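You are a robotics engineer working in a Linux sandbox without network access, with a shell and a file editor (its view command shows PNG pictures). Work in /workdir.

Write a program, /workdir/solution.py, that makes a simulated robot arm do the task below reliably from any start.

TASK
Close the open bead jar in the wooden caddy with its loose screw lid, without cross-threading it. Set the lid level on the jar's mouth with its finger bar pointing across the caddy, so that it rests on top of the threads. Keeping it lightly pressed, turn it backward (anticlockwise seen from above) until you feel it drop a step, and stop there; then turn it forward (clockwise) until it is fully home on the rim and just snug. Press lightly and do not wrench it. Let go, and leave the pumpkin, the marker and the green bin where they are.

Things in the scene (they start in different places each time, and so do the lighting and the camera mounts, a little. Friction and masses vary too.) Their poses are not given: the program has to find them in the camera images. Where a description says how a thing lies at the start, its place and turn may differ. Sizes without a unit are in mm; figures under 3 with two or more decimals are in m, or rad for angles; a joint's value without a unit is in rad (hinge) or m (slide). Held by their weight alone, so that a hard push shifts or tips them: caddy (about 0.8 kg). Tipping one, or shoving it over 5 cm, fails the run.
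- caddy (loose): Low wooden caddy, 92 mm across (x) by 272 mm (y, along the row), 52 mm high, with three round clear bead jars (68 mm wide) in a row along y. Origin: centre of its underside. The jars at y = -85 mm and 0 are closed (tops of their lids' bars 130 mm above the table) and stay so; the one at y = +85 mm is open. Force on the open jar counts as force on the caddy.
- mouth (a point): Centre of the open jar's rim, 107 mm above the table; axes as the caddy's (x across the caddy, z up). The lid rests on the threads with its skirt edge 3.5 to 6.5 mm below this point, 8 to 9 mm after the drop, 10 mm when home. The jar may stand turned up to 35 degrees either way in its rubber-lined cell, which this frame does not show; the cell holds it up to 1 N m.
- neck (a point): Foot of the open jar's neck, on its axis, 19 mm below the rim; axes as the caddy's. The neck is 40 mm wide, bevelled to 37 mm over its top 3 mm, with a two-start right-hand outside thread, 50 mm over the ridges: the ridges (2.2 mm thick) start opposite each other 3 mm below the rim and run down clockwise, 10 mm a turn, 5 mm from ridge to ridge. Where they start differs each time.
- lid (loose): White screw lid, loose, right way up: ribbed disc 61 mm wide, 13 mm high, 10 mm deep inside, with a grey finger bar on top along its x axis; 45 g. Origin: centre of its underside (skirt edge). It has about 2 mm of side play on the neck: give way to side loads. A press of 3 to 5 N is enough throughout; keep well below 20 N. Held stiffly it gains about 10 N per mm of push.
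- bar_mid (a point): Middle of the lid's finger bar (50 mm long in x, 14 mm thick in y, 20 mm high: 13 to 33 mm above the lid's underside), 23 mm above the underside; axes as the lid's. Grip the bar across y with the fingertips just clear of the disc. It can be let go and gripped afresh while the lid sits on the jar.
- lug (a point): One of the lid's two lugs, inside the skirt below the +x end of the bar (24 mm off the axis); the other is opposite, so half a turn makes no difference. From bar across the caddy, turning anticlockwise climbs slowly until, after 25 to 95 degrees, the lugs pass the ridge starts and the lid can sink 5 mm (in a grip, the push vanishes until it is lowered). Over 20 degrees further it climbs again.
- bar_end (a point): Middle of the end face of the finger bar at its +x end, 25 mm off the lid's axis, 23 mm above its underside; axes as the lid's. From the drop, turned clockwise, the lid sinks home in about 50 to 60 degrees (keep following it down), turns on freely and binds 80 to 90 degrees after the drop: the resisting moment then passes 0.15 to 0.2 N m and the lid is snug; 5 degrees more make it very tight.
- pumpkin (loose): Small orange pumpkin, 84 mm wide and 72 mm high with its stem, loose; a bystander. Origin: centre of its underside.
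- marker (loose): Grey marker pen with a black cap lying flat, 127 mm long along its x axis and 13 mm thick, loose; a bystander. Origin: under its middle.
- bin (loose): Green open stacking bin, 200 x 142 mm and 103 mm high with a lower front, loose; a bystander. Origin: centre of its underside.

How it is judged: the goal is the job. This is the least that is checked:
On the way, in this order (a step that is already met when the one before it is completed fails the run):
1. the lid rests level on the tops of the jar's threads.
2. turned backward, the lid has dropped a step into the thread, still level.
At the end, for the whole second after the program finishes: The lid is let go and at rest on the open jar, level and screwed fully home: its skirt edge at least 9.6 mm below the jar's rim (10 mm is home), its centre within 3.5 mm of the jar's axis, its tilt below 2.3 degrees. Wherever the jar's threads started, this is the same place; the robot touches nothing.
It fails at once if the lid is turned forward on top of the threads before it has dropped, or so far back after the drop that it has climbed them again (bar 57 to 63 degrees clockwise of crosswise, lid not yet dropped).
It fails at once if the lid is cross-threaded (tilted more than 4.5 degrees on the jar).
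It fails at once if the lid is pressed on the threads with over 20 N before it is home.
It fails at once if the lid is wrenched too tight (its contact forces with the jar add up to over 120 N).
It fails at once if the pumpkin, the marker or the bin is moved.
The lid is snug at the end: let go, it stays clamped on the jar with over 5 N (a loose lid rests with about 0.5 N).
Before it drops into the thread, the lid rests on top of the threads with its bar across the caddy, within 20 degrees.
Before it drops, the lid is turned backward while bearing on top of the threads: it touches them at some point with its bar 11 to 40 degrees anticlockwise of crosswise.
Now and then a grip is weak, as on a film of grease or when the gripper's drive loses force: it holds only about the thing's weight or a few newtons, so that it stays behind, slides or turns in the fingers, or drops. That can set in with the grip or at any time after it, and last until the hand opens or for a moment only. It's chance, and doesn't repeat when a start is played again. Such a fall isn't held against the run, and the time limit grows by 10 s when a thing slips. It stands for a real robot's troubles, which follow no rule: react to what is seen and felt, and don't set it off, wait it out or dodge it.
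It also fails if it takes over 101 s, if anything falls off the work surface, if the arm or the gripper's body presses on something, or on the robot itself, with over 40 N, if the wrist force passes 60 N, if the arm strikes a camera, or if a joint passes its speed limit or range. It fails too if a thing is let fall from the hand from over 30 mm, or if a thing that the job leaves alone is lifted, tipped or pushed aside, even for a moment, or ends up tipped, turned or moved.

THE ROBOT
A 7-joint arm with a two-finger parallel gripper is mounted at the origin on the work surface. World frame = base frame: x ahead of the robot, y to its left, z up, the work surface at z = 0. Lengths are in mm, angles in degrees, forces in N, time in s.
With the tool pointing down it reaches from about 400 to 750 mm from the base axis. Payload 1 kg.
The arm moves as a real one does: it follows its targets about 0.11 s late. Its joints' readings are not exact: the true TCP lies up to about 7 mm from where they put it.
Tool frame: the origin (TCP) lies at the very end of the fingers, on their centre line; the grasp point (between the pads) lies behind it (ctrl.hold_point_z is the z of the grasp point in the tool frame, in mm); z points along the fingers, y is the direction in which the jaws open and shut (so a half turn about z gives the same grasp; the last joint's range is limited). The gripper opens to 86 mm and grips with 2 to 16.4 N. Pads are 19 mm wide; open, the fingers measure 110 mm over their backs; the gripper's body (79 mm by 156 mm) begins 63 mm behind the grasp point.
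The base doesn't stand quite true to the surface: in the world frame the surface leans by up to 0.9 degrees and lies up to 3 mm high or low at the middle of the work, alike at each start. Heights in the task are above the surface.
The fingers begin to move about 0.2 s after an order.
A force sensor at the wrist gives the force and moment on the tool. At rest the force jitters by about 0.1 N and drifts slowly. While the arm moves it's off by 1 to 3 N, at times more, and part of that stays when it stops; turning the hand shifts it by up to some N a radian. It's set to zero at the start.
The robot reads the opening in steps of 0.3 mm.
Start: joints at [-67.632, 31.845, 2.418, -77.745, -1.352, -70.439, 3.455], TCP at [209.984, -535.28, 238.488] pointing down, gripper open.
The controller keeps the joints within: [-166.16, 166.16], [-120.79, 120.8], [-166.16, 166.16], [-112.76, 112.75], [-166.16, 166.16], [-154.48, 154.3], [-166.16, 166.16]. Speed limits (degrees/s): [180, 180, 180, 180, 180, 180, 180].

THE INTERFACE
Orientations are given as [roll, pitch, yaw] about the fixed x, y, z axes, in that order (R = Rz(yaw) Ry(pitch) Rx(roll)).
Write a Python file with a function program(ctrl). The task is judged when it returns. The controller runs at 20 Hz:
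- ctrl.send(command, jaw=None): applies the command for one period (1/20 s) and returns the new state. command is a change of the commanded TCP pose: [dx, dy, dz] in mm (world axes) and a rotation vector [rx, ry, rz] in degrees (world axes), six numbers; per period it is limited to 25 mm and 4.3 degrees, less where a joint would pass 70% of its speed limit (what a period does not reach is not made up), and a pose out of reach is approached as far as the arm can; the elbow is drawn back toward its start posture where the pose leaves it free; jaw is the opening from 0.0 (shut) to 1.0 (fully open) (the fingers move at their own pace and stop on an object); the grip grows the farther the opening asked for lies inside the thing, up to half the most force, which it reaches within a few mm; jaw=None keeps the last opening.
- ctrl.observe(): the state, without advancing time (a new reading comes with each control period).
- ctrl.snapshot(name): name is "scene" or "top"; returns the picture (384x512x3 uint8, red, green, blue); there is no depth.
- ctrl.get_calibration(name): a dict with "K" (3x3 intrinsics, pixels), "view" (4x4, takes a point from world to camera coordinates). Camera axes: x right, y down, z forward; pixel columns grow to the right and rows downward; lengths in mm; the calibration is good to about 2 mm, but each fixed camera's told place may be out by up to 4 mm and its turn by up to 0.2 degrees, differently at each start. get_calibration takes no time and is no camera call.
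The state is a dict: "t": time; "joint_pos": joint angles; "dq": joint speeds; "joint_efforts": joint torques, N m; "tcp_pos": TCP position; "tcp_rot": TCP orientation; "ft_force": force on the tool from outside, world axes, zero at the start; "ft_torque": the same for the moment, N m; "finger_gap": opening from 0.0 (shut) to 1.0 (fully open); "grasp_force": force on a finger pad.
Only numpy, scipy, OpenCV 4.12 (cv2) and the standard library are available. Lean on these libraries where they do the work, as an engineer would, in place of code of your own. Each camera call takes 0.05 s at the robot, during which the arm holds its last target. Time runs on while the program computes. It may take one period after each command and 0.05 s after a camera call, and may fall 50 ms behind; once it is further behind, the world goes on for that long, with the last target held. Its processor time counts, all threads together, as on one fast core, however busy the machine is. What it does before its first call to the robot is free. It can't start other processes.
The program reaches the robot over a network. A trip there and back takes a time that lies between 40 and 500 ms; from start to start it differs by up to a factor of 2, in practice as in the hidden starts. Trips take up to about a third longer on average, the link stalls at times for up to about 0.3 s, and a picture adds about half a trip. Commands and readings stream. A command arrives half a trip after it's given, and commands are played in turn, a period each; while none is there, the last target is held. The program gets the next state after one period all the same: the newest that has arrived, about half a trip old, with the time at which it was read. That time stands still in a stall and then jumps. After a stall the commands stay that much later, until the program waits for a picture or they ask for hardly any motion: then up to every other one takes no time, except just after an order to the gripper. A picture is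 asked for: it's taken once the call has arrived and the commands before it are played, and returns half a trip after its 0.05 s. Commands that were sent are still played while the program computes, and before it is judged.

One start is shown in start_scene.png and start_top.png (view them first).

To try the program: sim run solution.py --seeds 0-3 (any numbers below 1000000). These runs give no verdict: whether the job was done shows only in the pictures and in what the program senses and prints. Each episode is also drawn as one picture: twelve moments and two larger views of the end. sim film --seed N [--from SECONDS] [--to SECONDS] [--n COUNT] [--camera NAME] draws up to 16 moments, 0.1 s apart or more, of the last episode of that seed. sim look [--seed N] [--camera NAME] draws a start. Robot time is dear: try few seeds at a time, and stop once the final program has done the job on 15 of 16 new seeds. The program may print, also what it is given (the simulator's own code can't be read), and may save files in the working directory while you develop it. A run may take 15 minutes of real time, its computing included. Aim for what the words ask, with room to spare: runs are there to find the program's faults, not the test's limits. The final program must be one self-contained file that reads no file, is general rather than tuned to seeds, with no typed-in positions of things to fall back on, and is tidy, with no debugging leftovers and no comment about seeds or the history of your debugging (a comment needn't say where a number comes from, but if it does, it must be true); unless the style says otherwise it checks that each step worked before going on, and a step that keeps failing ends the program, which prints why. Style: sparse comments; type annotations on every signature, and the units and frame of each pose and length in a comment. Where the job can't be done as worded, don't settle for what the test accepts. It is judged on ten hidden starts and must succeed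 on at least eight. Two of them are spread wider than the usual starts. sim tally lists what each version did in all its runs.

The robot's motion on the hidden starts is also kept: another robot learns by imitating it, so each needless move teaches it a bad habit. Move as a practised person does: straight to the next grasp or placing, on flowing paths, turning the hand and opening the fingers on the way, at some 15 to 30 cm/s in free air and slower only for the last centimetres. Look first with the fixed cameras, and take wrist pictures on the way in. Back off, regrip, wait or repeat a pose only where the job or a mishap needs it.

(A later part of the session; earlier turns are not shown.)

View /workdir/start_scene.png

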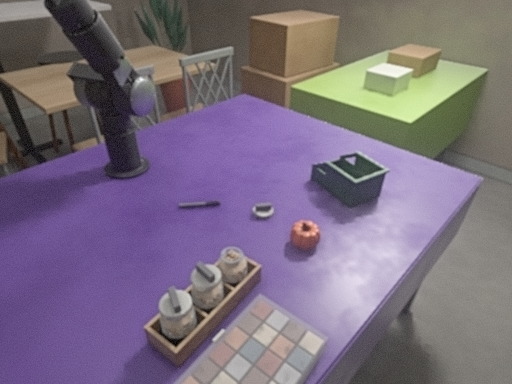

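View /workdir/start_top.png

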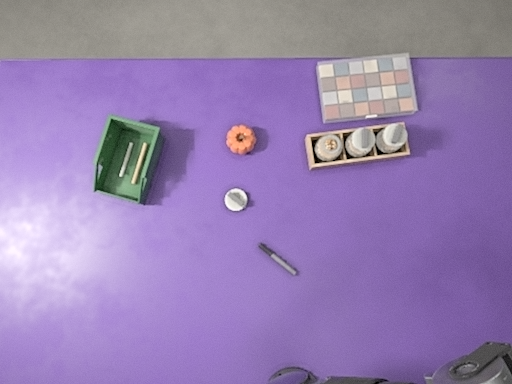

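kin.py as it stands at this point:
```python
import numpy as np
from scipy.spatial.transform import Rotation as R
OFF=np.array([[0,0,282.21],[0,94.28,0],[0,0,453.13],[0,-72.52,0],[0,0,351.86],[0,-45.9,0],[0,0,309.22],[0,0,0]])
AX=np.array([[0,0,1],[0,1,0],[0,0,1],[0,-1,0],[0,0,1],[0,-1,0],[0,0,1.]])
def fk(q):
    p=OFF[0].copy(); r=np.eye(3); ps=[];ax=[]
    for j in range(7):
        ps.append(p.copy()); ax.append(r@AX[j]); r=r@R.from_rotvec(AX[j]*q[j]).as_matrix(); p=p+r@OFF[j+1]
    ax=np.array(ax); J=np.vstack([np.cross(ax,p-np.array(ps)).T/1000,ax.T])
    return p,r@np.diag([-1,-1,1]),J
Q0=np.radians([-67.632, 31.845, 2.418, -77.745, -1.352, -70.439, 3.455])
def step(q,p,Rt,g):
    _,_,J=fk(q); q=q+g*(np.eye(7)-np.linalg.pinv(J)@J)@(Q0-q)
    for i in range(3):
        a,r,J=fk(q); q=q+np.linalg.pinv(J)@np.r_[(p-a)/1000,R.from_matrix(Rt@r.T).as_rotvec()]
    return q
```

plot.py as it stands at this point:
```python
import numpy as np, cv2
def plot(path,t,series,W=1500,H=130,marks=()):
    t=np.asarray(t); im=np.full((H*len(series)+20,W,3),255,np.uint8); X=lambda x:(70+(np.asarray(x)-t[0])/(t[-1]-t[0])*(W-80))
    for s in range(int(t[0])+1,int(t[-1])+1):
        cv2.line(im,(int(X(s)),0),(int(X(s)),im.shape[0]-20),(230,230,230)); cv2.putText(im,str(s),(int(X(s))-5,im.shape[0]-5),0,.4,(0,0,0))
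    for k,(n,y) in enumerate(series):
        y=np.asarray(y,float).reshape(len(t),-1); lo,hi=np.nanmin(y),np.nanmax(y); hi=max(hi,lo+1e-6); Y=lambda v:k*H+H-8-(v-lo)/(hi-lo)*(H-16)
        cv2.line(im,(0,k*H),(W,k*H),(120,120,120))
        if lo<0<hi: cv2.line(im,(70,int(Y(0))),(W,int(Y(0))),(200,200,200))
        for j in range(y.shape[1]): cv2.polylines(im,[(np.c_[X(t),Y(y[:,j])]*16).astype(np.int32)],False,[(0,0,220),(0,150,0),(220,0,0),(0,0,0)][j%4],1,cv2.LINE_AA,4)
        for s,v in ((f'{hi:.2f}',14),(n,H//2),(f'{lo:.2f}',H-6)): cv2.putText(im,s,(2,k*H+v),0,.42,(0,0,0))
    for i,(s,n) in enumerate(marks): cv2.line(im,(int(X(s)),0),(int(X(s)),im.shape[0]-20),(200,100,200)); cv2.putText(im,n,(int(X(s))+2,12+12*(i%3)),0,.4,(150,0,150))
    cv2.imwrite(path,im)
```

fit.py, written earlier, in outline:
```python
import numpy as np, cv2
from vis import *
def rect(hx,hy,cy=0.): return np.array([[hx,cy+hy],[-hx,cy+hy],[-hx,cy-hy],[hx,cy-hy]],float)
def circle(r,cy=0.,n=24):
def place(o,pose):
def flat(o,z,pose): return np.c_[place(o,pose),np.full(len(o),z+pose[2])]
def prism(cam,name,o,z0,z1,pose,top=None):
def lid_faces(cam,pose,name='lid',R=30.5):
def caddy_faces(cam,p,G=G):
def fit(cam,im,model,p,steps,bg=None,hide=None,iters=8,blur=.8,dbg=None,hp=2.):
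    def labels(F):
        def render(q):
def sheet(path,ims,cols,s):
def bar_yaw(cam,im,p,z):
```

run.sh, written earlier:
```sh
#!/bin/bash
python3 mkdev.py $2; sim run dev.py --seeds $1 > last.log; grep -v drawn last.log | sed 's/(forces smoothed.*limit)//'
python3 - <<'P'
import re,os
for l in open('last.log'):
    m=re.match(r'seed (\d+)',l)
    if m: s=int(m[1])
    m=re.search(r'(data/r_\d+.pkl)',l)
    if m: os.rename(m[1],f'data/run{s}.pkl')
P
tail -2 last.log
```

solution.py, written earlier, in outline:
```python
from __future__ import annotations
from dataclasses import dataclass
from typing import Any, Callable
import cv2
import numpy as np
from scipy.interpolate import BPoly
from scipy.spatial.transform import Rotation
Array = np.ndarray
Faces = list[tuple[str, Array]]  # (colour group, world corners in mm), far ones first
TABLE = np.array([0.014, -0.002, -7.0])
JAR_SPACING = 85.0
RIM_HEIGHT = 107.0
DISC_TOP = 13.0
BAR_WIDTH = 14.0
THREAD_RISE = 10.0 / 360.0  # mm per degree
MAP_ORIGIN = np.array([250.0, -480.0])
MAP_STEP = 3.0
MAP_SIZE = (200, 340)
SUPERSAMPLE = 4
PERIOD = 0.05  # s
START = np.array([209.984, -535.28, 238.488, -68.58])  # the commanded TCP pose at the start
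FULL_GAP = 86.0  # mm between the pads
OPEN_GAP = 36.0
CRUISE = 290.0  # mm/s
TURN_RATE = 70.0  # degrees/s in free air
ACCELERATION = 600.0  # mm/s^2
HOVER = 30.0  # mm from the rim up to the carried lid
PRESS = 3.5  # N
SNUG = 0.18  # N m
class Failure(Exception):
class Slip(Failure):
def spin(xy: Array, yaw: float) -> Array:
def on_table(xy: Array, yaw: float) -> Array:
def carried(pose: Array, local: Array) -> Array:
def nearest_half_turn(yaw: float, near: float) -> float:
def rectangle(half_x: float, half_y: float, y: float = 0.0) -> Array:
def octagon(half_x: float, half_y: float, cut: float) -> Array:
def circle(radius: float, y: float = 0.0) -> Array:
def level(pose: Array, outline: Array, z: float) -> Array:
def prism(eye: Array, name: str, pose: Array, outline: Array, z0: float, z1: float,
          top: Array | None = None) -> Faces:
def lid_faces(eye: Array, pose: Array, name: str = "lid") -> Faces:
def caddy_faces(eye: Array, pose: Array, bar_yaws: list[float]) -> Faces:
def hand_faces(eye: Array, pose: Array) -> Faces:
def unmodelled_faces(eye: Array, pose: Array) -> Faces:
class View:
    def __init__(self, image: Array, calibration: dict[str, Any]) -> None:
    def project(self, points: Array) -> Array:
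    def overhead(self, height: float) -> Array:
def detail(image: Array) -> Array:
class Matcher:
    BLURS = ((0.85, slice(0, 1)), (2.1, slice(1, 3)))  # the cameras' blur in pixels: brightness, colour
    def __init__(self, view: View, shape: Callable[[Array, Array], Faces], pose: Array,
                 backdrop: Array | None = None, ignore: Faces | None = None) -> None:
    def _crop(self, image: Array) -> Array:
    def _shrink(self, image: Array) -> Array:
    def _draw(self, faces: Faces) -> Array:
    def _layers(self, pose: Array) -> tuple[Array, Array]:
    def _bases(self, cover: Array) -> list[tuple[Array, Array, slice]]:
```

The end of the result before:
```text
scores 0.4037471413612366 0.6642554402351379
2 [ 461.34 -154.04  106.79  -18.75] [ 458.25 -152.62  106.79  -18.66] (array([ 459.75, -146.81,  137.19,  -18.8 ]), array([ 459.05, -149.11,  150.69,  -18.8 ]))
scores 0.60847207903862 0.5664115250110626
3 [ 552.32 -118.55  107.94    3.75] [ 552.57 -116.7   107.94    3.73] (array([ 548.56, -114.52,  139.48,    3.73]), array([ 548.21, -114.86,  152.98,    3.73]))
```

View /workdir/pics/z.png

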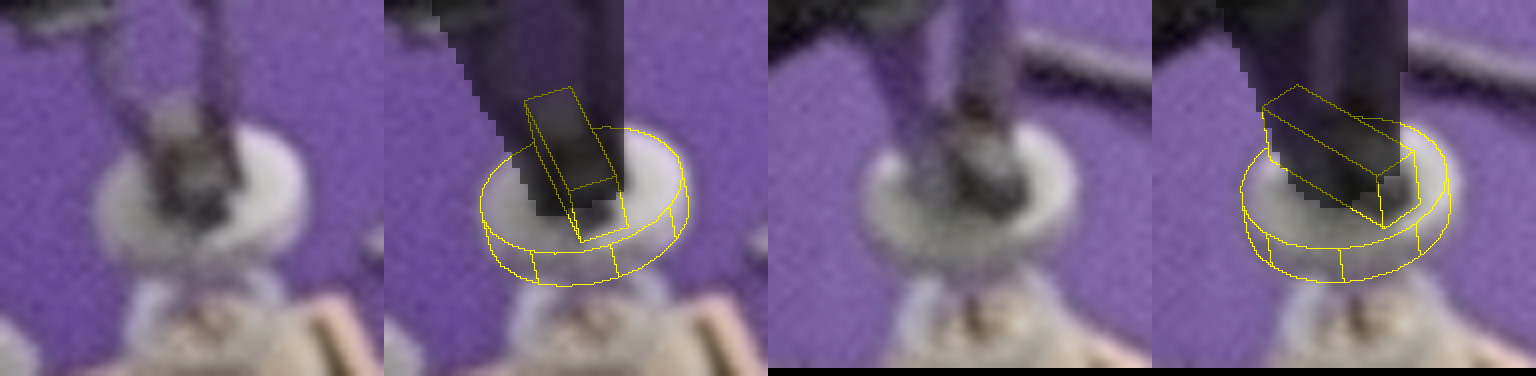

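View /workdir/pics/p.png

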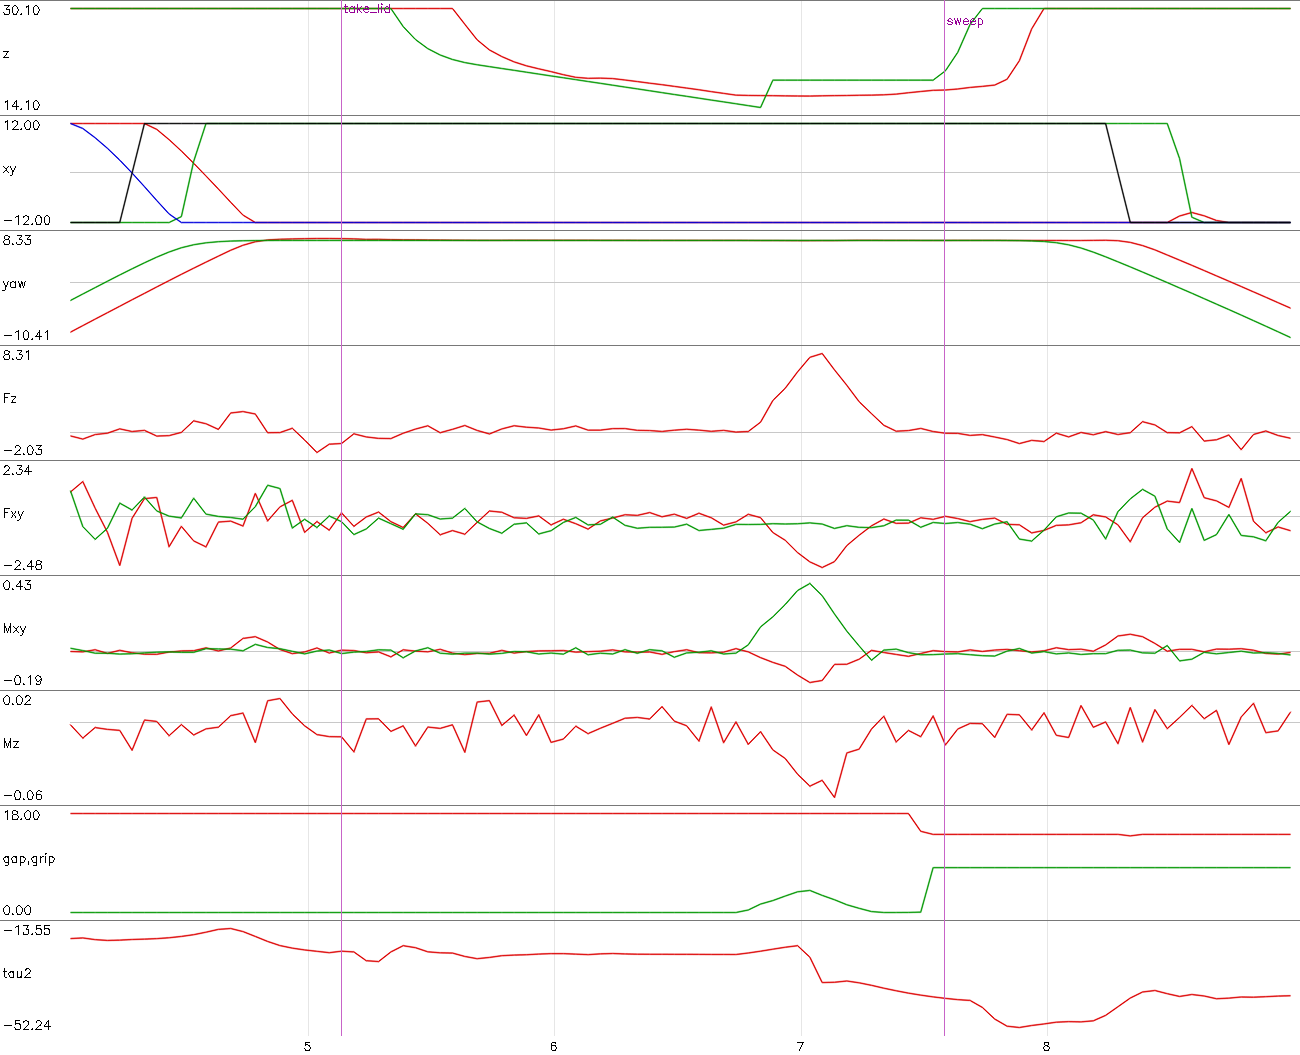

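```bash
cd /workdir; cat > idk.py <<'E'
import pickle,glob,numpy as np
from kin import *
from plot import plot
np.set_printoptions(precision=4,suppress=True,linewidth=220)
X=[];Y=[];T=[];rows=[]
for f in sorted(glob.glob('data/e_*'))[2:]+['data/run2.pkl']:
    L=pickle.load(open(f,'rb'))['log']; q=np.radians([l['joint_pos'] for l in L]); t=np.array([l['t'] for l in L])
    for k in range(0,len(L)-4,2):
        if abs(t[k+4]-t[k]-.2)>.01: continue
        m=q[k+2]; J=fk(m)[2]; n=np.linalg.svd(J)[2][-1]; n*=np.sign(n[2]); dq=(q[k+4]-q[k])/4
        X.append(np.r_[n*(Q0-m),n*dq]); Y.append(n@dq)
X=np.array(X);Y=np.array(Y)
print(n)
w=np.linalg.lstsq(X[:,:7],Y,rcond=None)[0]; print(w,(X[:,:7]@w-Y).std(),Y.std())
a=np.linalg.lstsq(X[:,:7].sum(1)[:,None],Y,rcond=None)[0]; print(a,(X[:,:7].sum(1)*a-Y).std())
plot('pics/p.png',np.arange(len(Y))*.1,[('n.dq',np.degrees(np.c_[Y,X[:,:7]@w])*20),('n.e',np.degrees(X[:,:7].sum(1))),('n.e3',np.degrees(X[:,2]))],H=250)
E
python3 idk.py
```

View /workdir/pics/p.png

```text
[-0.3736 -0.2008  0.5842 -0.1716 -0.505   0.103   0.4286]
[0.0004 0.0268 0.0325 0.0379 0.0076 0.0295 0.001 ] 0.0005656438386607725 0.003191572115104705
[-0.0008] 0.0032372814395486916
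```

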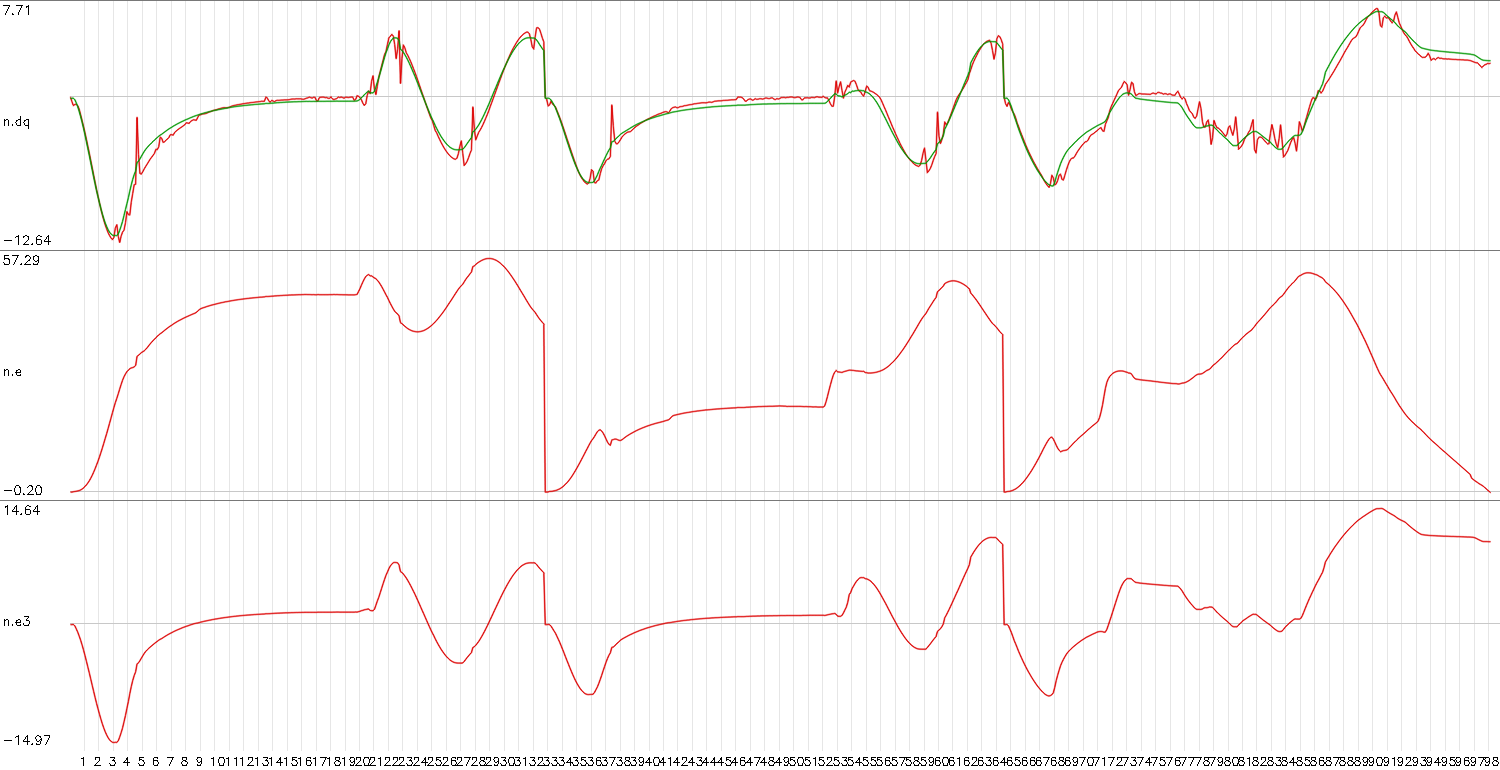

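```bash
cd /workdir; cat > kin.py <<'E'
import numpy as np
from scipy.spatial.transform import Rotation as R
OFF=np.array([[0,0,282.21],[0,94.28,0],[0,0,453.13],[0,-72.52,0],[0,0,351.86],[0,-45.9,0],[0,0,309.22],[0,0,0]])
AX=np.array([[0,0,1],[0,1,0],[0,0,1],[0,-1,0],[0,0,1],[0,-1,0],[0,0,1.]])
def fk(q):
    M=R.from_rotvec(AX*q[:,None]).as_matrix(); p=OFF[0].copy(); r=np.eye(3); ps=[];ax=[]
    for j in range(7):
        ps.append(p); ax.append(r@AX[j]); r=r@M[j]; p=p+r@OFF[j+1]
    ax=np.array(ax); J=np.vstack([np.cross(ax,p-np.array(ps)).T/1000,ax.T])
    return p,r*[-1,-1,1],J
Q0=np.radians([-67.632, 31.845, 2.418, -77.745, -1.352, -70.439, 3.455])
def step(q,p,Rt,w):
    for i in range(2):
        a,r,J=fk(q); Ji=J.T@np.linalg.inv(J@J.T); E=Rt@r.T
        q=q+Ji@np.r_[(p-a)/1000,(E[2,1]-E[1,2])/2,(E[0,2]-E[2,0])/2,(E[1,0]-E[0,1])/2]+((np.eye(7)-Ji@J)@(w*(Q0-q)) if i==0 else 0)
    return q
def cmds(L,lean):
    out=[]
    for k,l in enumerate(L):
        r=R.from_euler('xyz',[180,0,l['cy']],degrees=True)
        if lean: r=R.from_rotvec(min(1,.03*(k+1))*np.array([-.002,-.014,0]))*r
        out.append((l['cp'],r.as_matrix()))
    return out
def sim(C,w):
    q=Q0;Q=[]
    for p,r in C: q=step(q,p,r,w); Q.append(q)
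    return np.degrees(Q)
E
cat > idk.py <<'E'
import pickle,glob,numpy as np
from kin import *
from plot import plot
from scipy.optimize import least_squares
np.set_printoptions(precision=4,suppress=True,linewidth=220)
D=[]
for f in sorted(glob.glob('data/e_*'))[2:]+['data/run2.pkl']:
    L=pickle.load(open(f,'rb'))['log']; D.append((L,cmds(L,'run' in f),np.array([l['joint_pos'] for l in L])))
def res(w): return np.concatenate([(sim(C,w)[:-5]-q[5:])[:,2] for L,C,q in D])
r=least_squares(res,[0,.027,.032,.038,.007,.03,0],loss='soft_l1',f_scale=.1,x_scale=.01,max_nfev=12,diff_step=None); print(r.x,np.median(abs(r.fun)),r.fun.std())
plot('pics/p.png',np.arange(len(r.fun))*.05,[('r',np.clip(r.fun,-2,2))],H=300)
E
OMP_NUM_THREADS=1 python3 idk.py
```

```text
[0.0001 0.0326 0.0364 0.0349 0.001  0.0294 0.0009] 0.5261006490386926 0.7144932053023367
```

```bash
cd /workdir; cat > ids.py <<'E'
import pickle,glob,numpy as np,sys
from kin import *
from plot import plot
from scipy.signal import lfilter
np.set_printoptions(precision=3,suppress=True,linewidth=220)
W=np.array([0,.033,.036,.035,0,.03,0])
def load(f,t0,t1):
    L=pickle.load(open(f,'rb'))['log']; C=cmds(L,'run' in f); idx=[k for k,l in enumerate(L) if t0<l['t']<t1]
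    q=np.radians([L[k]['joint_pos'] for k in idx]); best=None
    cy=np.array([l['cy'] for l in L]); yaw=np.array([L[k]['tcp_rot'][2] for k in idx]); cp=np.array([l['cp'] for l in L])
    ds=np.arange(3,9,.05); d=ds[np.argmin([np.median(abs(np.interp(np.array(idx)-d,np.arange(len(L)),cy)-yaw)[abs(np.gradient(yaw))>.3]) for d in ds])]; print('delay',d)
    E=[]
    for k,m in zip(idx,q):
        p=np.array([np.interp(k-d,np.arange(len(L)),c) for c in cp.T]); a,r,J=fk(m); Er=R.from_matrix(C[k-int(d)][1]@r.T).as_rotvec(); Er[2]=0
        Wt=np.diag([.1,.1,.1,.3,1,1,1])**0
        E.append(np.degrees(np.linalg.pinv(J)@np.r_[(p-a)/1000,Er]))
    g=lambda n:np.array([L[k][n] for k in idx]); return g,np.array(E)
g,E=load(sys.argv[1],float(sys.argv[2]),float(sys.argv[3])); tau=g('joint_efforts')
plot('pics/p.png',g('t'),[('dq',np.clip(g('dq')[:,[1,3]],-3,3)),('dyaw',np.gradient(g('cy'))*20),('Fz',g('ft_force')[:,2]),('e2',np.clip(E[:,1],-.7,.7)),('tau2',tau[:,1]),('I2',np.clip(tau[:,1]-49*E[:,1],-60,0)),('e4',np.clip(E[:,3],-.7,.7)),('tau4',tau[:,3]),('I4',np.clip(tau[:,3]-25*E[:,3],0,16))],H=130)
E
python3 ids.py data/run2.pkl 11.5 36
```

View /workdir/pics/p.png

```text
delay 8.249999999999982
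```

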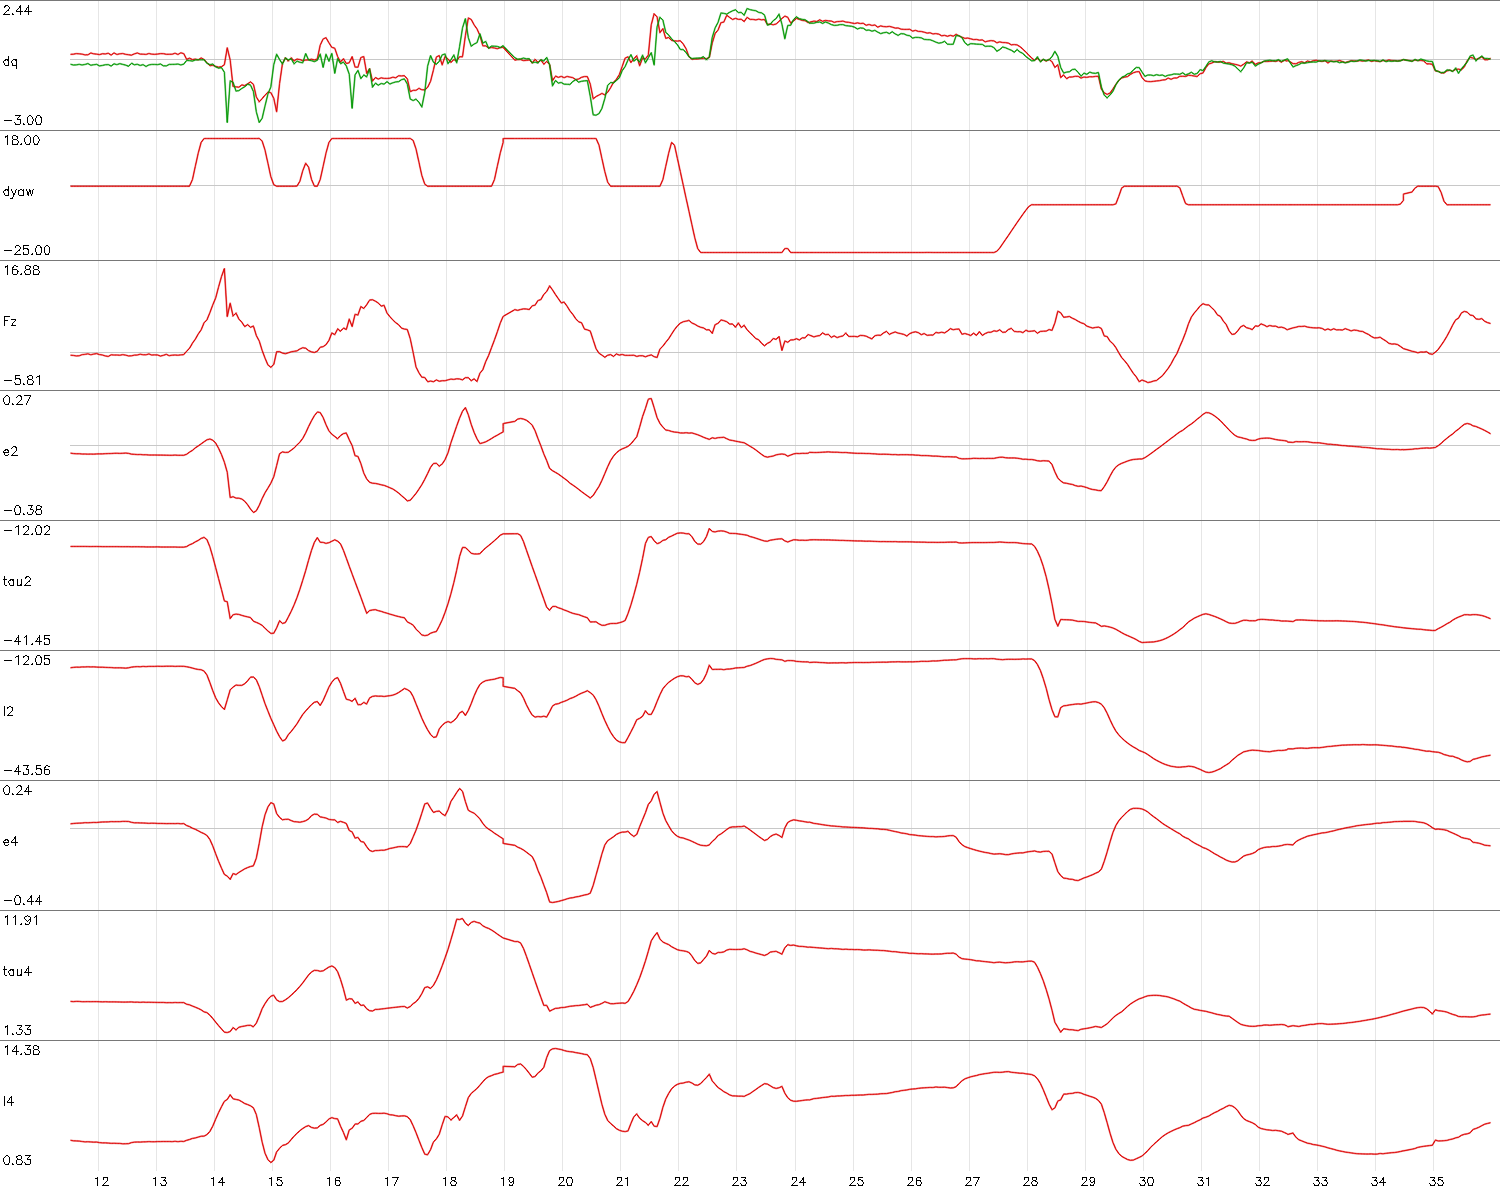

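```bash
cd /workdir; python3 - <<'E'
import pickle,numpy as np
np.set_printoptions(precision=2,suppress=True,linewidth=220)
for s,t0,t1 in((3,12.2,20),(2,13.1,14.6)):
  L=pickle.load(open(f'data/run{s}.pkl','rb'))['log']; A=[l for l in L if t0<l['t']<t1]; m0=np.mean([l['ft_torque'] for l in A[:4]],0)
  for l in A: print(round(l['t'],2),l['cp'],l['tcp_pos'],l['tcp_rot'],l['w'],(l['ft_torque']-m0)*1000)
E
cat > tc.py <<'E'
import pickle,numpy as np,cv2
import solution as P
from fit import sheet
np.set_printoptions(precision=2,suppress=True,linewidth=220)
out=[];ims=[]
for i in range(16):
    d=pickle.load(open(f'data/s{i}.pkl','rb')); top,sc=P.View(d['top'],d['top_cal']),P.View(d['scene'],d['scene_cal'])
    a,b=P.find_caddy(top,sc); r=[]
    ray=(b-np.r_[sc.eye,0])[:2]; az=np.degrees(np.arctan2(ray[1],ray[0]))
    bars=[P.darkest_bar(top,P.carried(a,[0,y,128.])) for y in (-85,0)]
    for k,y in enumerate((-85,0)):
        p=np.r_[P.carried(b,[0,y,97.]),bars[k]]; m=P.Matcher(sc,P.lid_faces,p); q=m.refine(p); r+=list(P.spin((q-p)[:2],-az))
    def neck(eye,at): return [f for f in P.caddy_faces(eye,at,bars) if f[0].split()[0] in('neck','rim','beads')]
    m=P.Matcher(sc,neck,b); q=m.refine(b); r+=list(P.spin((q-b)[:2],-az)); out.append(r); print(i,np.array(r))
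    if i<8:
        m=P.Matcher(sc,lambda e,p:P.caddy_faces(e,p,bars),b); I=cv2.resize(cv2.cvtColor(m.picture.astype(np.uint8),cv2.COLOR_YCrCb2RGB),None,fx=8,fy=8,interpolation=cv2.INTER_CUBIC)
        L=cv2.resize(m._draw(m.shape(m.view.eye,b)),None,fx=2,fy=2,interpolation=0); I[(L!=np.roll(L,1,0))|(L!=np.roll(L,1,1))]=(255,255,0); ims.append(I[60:560,-620:-40])
print(np.mean(out,0),np.std(out,0)); sheet('pics/z.png',ims[:6],3,1)
E
OMP_NUM_THREADS=1 python3 tc.py
```

View /workdir/pics/z.png

```text
12.24 [ 554.76 -119.56  123.42] [ 554.56 -119.47  124.01] [179.84  -0.77   3.76] [ 0.2  -0.02  0.37  0.01] [12.38  4.63  8.36]
12.29 [ 554.76 -119.56  123.25] [ 554.6  -119.47  123.87] [179.84  -0.77   3.76] [0.16 0.02 0.39 0.02] [-10.7  -11.55 -14.67]
12.34 [ 554.76 -119.56  123.07] [ 554.64 -119.5   123.7 ] [179.84  -0.78   3.76] [ 0.18  0.09  0.39 -0.01] [ 4.73 -5.36 -1.09]
12.39 [ 554.76 -119.56  122.9 ] [ 554.67 -119.5   123.55] [179.84  -0.78   3.75] [ 0.16 -0.11  0.31  0.01] [-6.41 12.28  7.4 ]
12.44 [ 554.76 -119.56  122.72] [ 554.69 -119.49  123.39] [179.84  -0.78   3.76] [0.18 0.12 0.43 0.01] [ 4.49 -6.06  6.53]
12.49 [ 554.76 -119.56  122.55] [ 554.72 -119.5   123.24] [179.84  -0.78   3.75] [ 0.18 -0.08  0.35  0.01] [-12.92  15.09   1.02]
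12.54 [ 554.76 -119.56  122.37] [ 554.73 -119.52  123.14] [179.84  -0.79   3.75] [0.23 0.   0.46 0.01] [-5.55 33.39 -6.24]
12.59 [ 554.76 -119.56  122.2 ] [ 554.76 -119.51  123.07] [179.84  -0.79   3.75] [0.04 0.16 0.83 0.  ] [ 23.45  41.02 -30.78]
12.64 [ 554.76 -119.56  122.02] [ 554.78 -119.53  123.01] [179.83  -0.79   3.75] [-0.1   0.28  1.03 -0.02] [ 45.19  74.36 -20.27]
13.12 [ 460.63 -160.61  118.74] [ 460.63 -160.61  119.58] [-179.85   -0.8   -18.76] [-0.02 -0.05 -0.18  0.01] [ 8.36 -2.95  4.55]
13.17 [ 460.63 -160.61  118.56] [ 460.64 -160.61  119.41] [-179.85   -0.8   -18.75] [-0.05 -0.08 -0.03 -0.  ] [-11.35  -3.91  -9.64]
13.22 [ 460.63 -160.61  118.39] [ 460.63 -160.6   119.23] [-179.85   -0.8   -18.75] [-0.07 -0.12  0.15 -0.02] [7.92 9.93 6.69]
13.27 [ 460.63 -160.61  118.21] [ 460.63 -160.62  119.06] [-179.85   -0.8   -18.75] [-0.2  -0.18 -0.1  -0.  ] [-4.92 -3.07 -1.6 ]
13.32 [ 460.63 -160.61  118.04] [ 460.64 -160.62  118.89] [-179.85   -0.8   -18.74] [-0.18  0.16 -0.01 -0.01] [-11.08  -0.04  -2.78]
13.37 [ 460.63 -160.61  117.86] [ 460.62 -160.61  118.7 ] [-179.85   -0.79  -18.77] [-0.08  0.08  0.03 -0.01] [  5.14 -21.84  16.48]
13.42 [ 460.63 -160.61  117.69] [ 460.63 -160.62  118.53] [-179.85   -0.8   -18.76] [-0.12 -0.06 -0.01  0.01] [ 6.67  0.8  10.46]
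13.47 [ 460.63 -160.61  117.51] [ 460.63 -160.61  118.36] [-179.85   -0.79  -18.76] [-0.28 -0.23  0.05  0.  ] [-18.05  16.19   2.57]
13.52 [ 460.63 -160.61  117.34] [ 460.68 -160.64  118.28] [-179.85   -0.8   -18.76] [-0.26 -0.13  0.1  -0.01] [28.61  8.   -0.51]
13.57 [ 460.63 -160.61  117.16] [ 460.69 -160.65  118.24] [-179.85   -0.8   -18.76] [-0.34 -0.02  0.79 -0.01] [26.89 64.39 -1.11]
13.62 [ 460.63 -160.61  116.99] [ 460.7  -160.66  118.2 ] [-179.85   -0.8   -18.76] [-0.54  0.16  1.35 -0.01] [ 53.32 112.24   9.34]
13.67 [ 460.63 -160.61  116.95] [ 460.71 -160.68  118.17] [-179.85   -0.81  -18.76] [-0.51  0.18  2.37  0.  ] [ 91.67 133.74  -7.81]
13.72 [ 460.63 -160.59  116.95] [ 460.73 -160.73  118.14] [-179.86   -0.81  -18.75] [-0.63  0.35  3.17 -0.02] [125.15 170.81  -2.6 ]
13.77 [ 460.64 -160.57  116.96] [ 460.79 -160.78  118.11] [-179.86   -0.82  -18.75] [-0.83  0.43  4.2  -0.01] [132.66 205.03   0.22]
13.82 [ 460.65 -160.54  117.  ] [ 460.82 -160.82  118.08] [-179.86   -0.83  -18.75] [-0.98  0.63  5.03 -0.01] [156.36 268.77  -8.15]
13.87 [ 460.66 -160.52  117.07] [ 460.85 -160.87  118.05] [-179.86   -0.84  -18.73] [-1.1   0.59  6.43 -0.02] [168.35 291.93 -10.81]
13.92 [ 460.66 -160.49  117.14] [ 460.89 -160.87  118.03] [-179.87   -0.83  -18.55] [-1.16  0.75  7.03 -0.02] [198.59 315.57 -53.92]
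13.97 [ 460.66 -160.46  117.24] [ 461.07 -160.98  117.99] [-179.89   -0.83  -18.  ] [-1.19  1.01  8.44 -0.06] [244.53 321.49 -38.52]
14.02 [ 460.66 -160.43  117.37] [ 461.23 -161.13  117.91] [-179.91   -0.82  -17.32] [-1.52  1.34  9.99 -0.05] [279.24 332.12 -44.94]
14.07 [ 460.65 -160.39  117.54] [ 461.32 -161.32  117.81] [-179.94   -0.8   -16.52] [-1.88  0.84 11.39 -0.05] [283.07 373.84 -97.61]
14.12 [ 460.63 -160.34  117.75] [ 461.35 -161.56  117.69] [-179.98   -0.77  -15.68] [-1.58  1.26 13.56 -0.11] [293.81 393.17 -89.58]
14.17 [ 460.61 -160.29  118.01] [ 461.39 -161.81  117.52] [179.99  -0.74 -14.81] [-1.76  1.58 15.63 -0.1 ] [ 275.22  415.06 -104.6 ]
14.22 [ 460.58 -160.25  118.29] [ 461.83 -161.99  117.08] [179.98  -0.79 -13.93] [-1.56  1.35 17.24 -0.11] [281.49 173.97 -73.98]
14.27 [ 460.56 -160.2   118.5 ] [ 462.69 -161.55  115.96] [179.97  -0.83 -12.86] [-1.86  0.49  7.67 -0.08] [ 36.   156.56 -47.12]
14.32 [ 460.55 -160.16  118.63] [ 462.76 -161.29  115.87] [-180.     -0.85  -12.09] [ 0.29  0.35 10.33 -0.06] [ 144.81  -82.06 -103.98]
14.37 [ 460.56 -160.14  118.75] [ 462.83 -160.97  115.87] [-179.98   -0.84  -11.22] [ 1.63  0.97  7.79 -0.11] [ 185.85  -62.15 -104.07]
14.42 [ 460.56 -160.11  118.85] [ 462.91 -160.61  115.91] [-179.98   -0.84  -10.3 ] [ 1.63  0.5   8.37 -0.11] [ 159.59 -108.   -128.27]
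14.47 [ 460.57 -160.08  118.95] [ 462.93 -160.37  115.95] [-179.97   -0.85   -9.41] [ 1.69  0.67  7.18 -0.14] [ 193.8  -149.26 -110.33]
14.52 [ 460.59 -160.04  119.03] [ 462.95 -160.15  115.99] [-179.96   -0.85   -8.49] [ 1.4   0.77  6.55 -0.12] [ 206.89 -217.08 -123.31]
14.57 [ 460.62 -160.01  119.1 ] [ 462.97 -160.02  116.03] [-179.97   -0.84   -7.59] [ 1.61  0.93  5.68 -0.13] [ 165.45 -224.81 -133.59]
0 [ 0.51  0.08  0.82  0.3  -2.4   1.53]
1 [ 0.13 -0.67  0.19 -0.1  -0.8  -0.08]
2 [ 0.57 -0.28  0.95  0.2  -1.3   0.59]
3 [ 0.29 -0.16  0.85 -0.25 -1.82  0.64]
4 [ 0.94 -0.6   0.69  0.6  -2.58 -0.06]
5 [ 0.25 -0.22  1.05 -0.25 -2.41  0.32]
6 [ 0.46 -0.4   0.94 -0.4  -3.95  1.87]
7 [ 0.95 -0.29  0.87  0.14 -1.52  0.16]
8 [ 0.38 -0.26 -0.32 -2.34 -5.56  1.32]
9 [-0.31 -0.3  -0.89 -1.55 -1.83  0.18]
10 [ 0.48  0.06  1.14 -0.13 -2.25  1.15]
11 [ 0.59 -0.93  0.43  0.01 -0.65 -0.21]
12 [ 0.8  -0.97 -0.01 -0.35 -3.26  0.01]
13 [ 0.18 -0.11 -0.2  -0.41 -0.89 -0.02]
14 [ 0.05  0.38 -0.13 -0.46 -2.58  0.48]
15 [ 0.52 -0.11  1.13  0.53 -3.63  0.45]
[ 0.43 -0.3   0.47 -0.28 -2.34  0.52] [0.32 0.35 0.6  0.72 1.26 0.61]
```

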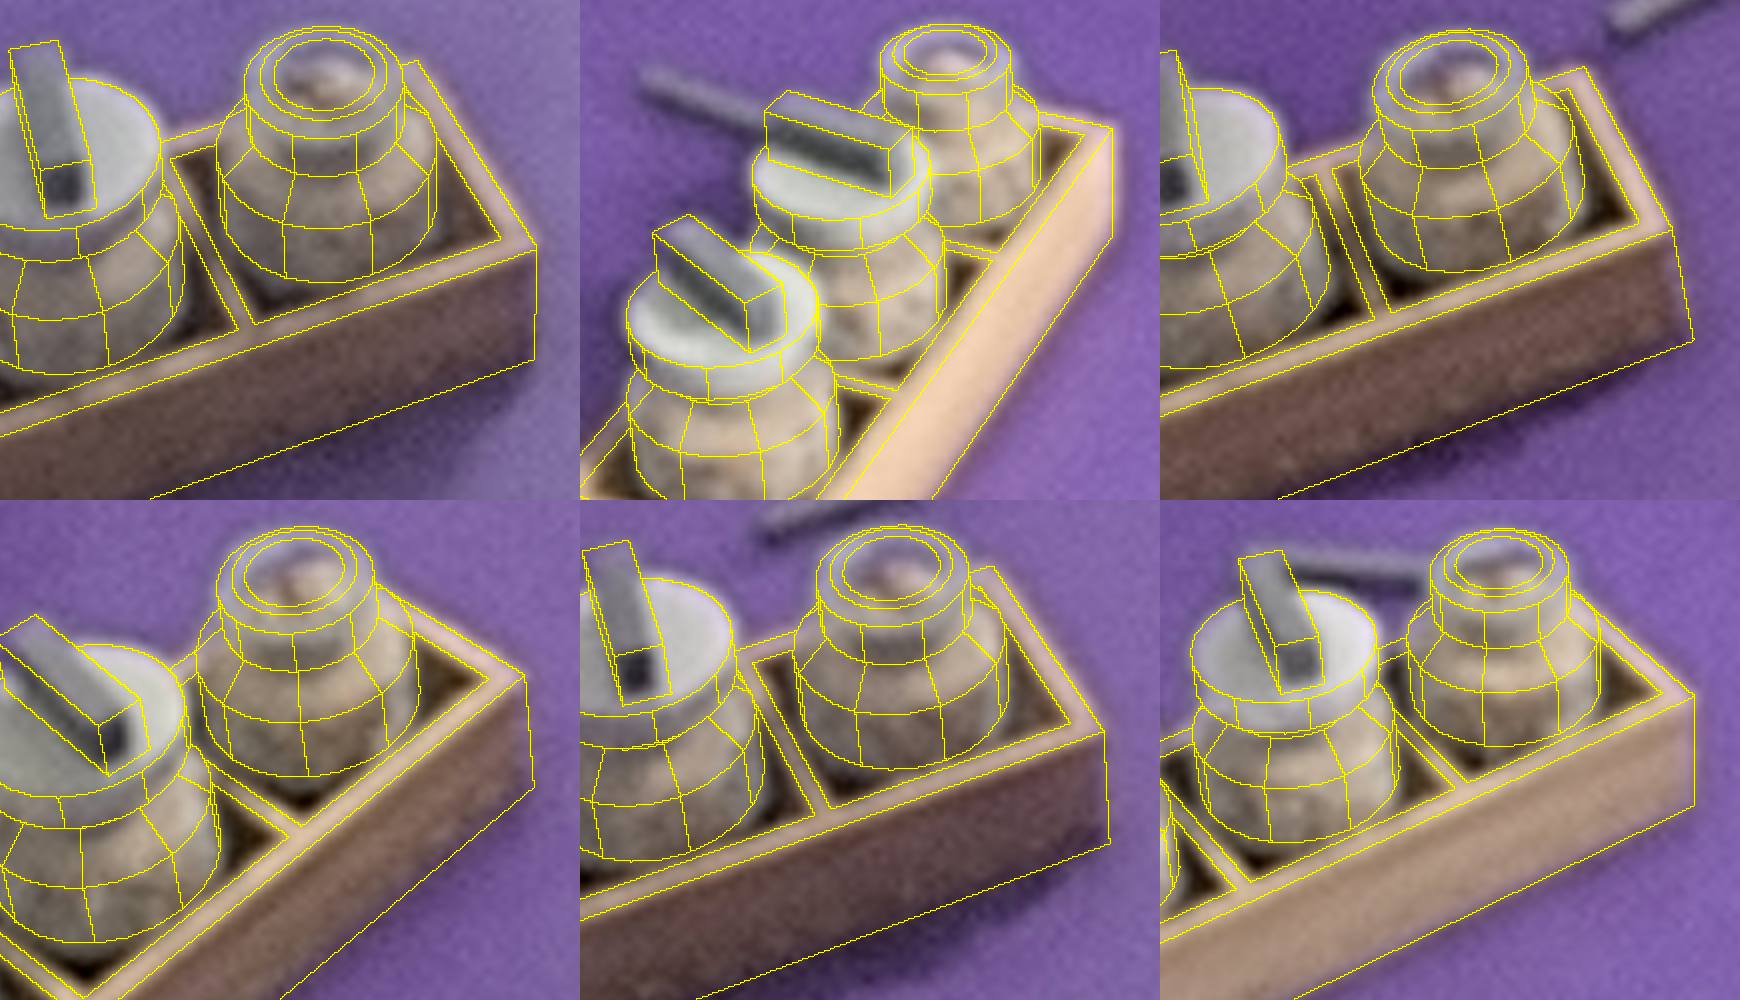

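```bash
cd /workdir; cat > x_cal.py <<'E'

def close_jar(arm):
    arm.opening=14.
    for xy in ((470,-490),(700,-40),(600,20),(530,110),(620,250),(420,390)):
        p=on_table(np.array(xy,float),-20.); h=190 if xy[1]<0 else 70
        arm.sweep(raised(arm.target,h if arm.target[2]<100 else 0),raised(arm.target,h if arm.target[2]<100 else 0),raised(p,h+20),raised(p,h+20),raised(p,11),end_speed=15); arm.hold(.3); arm.tare()
        while arm.wrench()[2]<2 and arm.target[2]>-12: arm.step(raised(arm.target,-.25))
        print('probe',arm.pose,arm.pose[2]-p[2],arm.state['joint_pos'])
    p=on_table(np.array([560.,40]),0.); arm.sweep(raised(arm.target,120),raised(p,125)); arm.hold(6)
    def steps():
        for ax in (2,0,1):
            for d in (1.5,-3,3,-1.5):
                arm.step(arm.target+np.eye(4)[ax]*d); arm.hold(.9)
    steps()
E
cp data/run3.pkl data/first3.pkl; cp data/run2.pkl data/firstrun2.pkl; ./run.sh 3,14 x_cal.py
```

```text
seed 3: ran (44.72 s)
  peaks : {'wrist_N': 8.24, 'joint_speed': 0.3}
  printed:
    probe [ 469.98 -490.01    4.56  -20.01] 4.004349572788364 [-48.7   57.03   8.67 -69.36  -8.46 -53.56 -18.99]
    probe [699.49 -39.96   6.07 -20.  ] 3.1855864585025753 [ -4.6   59.63   7.26 -63.15  -7.61 -56.91  23.18]
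    probe [599.56  19.97   4.3  -20.02] 2.9355135584453222 [  3.36  50.59   1.6  -85.89  -2.09 -42.8   25.91]
    probe [529.69 109.93   3.   -20.02] 2.7988147911873975 [ 15.35  46.63  -1.37 -96.84   1.17 -35.82  33.49]
    probe [620.06 250.02   4.27 -20.02] 3.087794104839549 [ 22.28  56.8    3.86 -70.63  -4.67 -52.04  47.25]
    probe [419.87 389.91   1.18 -20.01] 3.082335883692945 [ 45.89  49.19  -0.38 -90.65  -0.58 -39.7   66.09]
    data/r_1799226450925877158.pkl
seed 14: ran (44.45 s)
  peaks : {'wrist_N': 6.74, 'joint_speed': 0.3}
  printed:
    probe [ 469.99 -490.      4.59  -20.01] 4.025141315880657 [-48.73  57.02   8.71 -69.38  -8.5  -53.56 -18.96]
    probe [699.76 -39.98   6.05 -20.01] 3.1664030696302046 [ -4.58  59.64   7.25 -63.11  -7.6  -56.89  23.19]
    probe [599.42  19.97   4.31 -20.  ] 2.9470473494998526 [  3.34  50.57   1.62 -85.91  -2.11 -42.81  25.9 ]
    probe [529.8  109.98   2.97 -20.01] 2.7709219642555185 [ 15.35  46.64  -1.37 -96.84   1.16 -35.81  33.49]
    probe [620.05 250.04   4.27 -19.99] 3.0856442210855315 [ 22.28  56.79   3.86 -70.64  -4.66 -52.04  47.22]
    probe [419.85 389.92   1.16 -20.01] 3.0611676375220815 [ 45.89  49.19  -0.38 -90.65  -0.58 -39.71  66.09]
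    data/r_1799226450754260798.pkl
2 run
seed 14 drawn, picture: /workdir/pics/film_25_14.png
2 run
```

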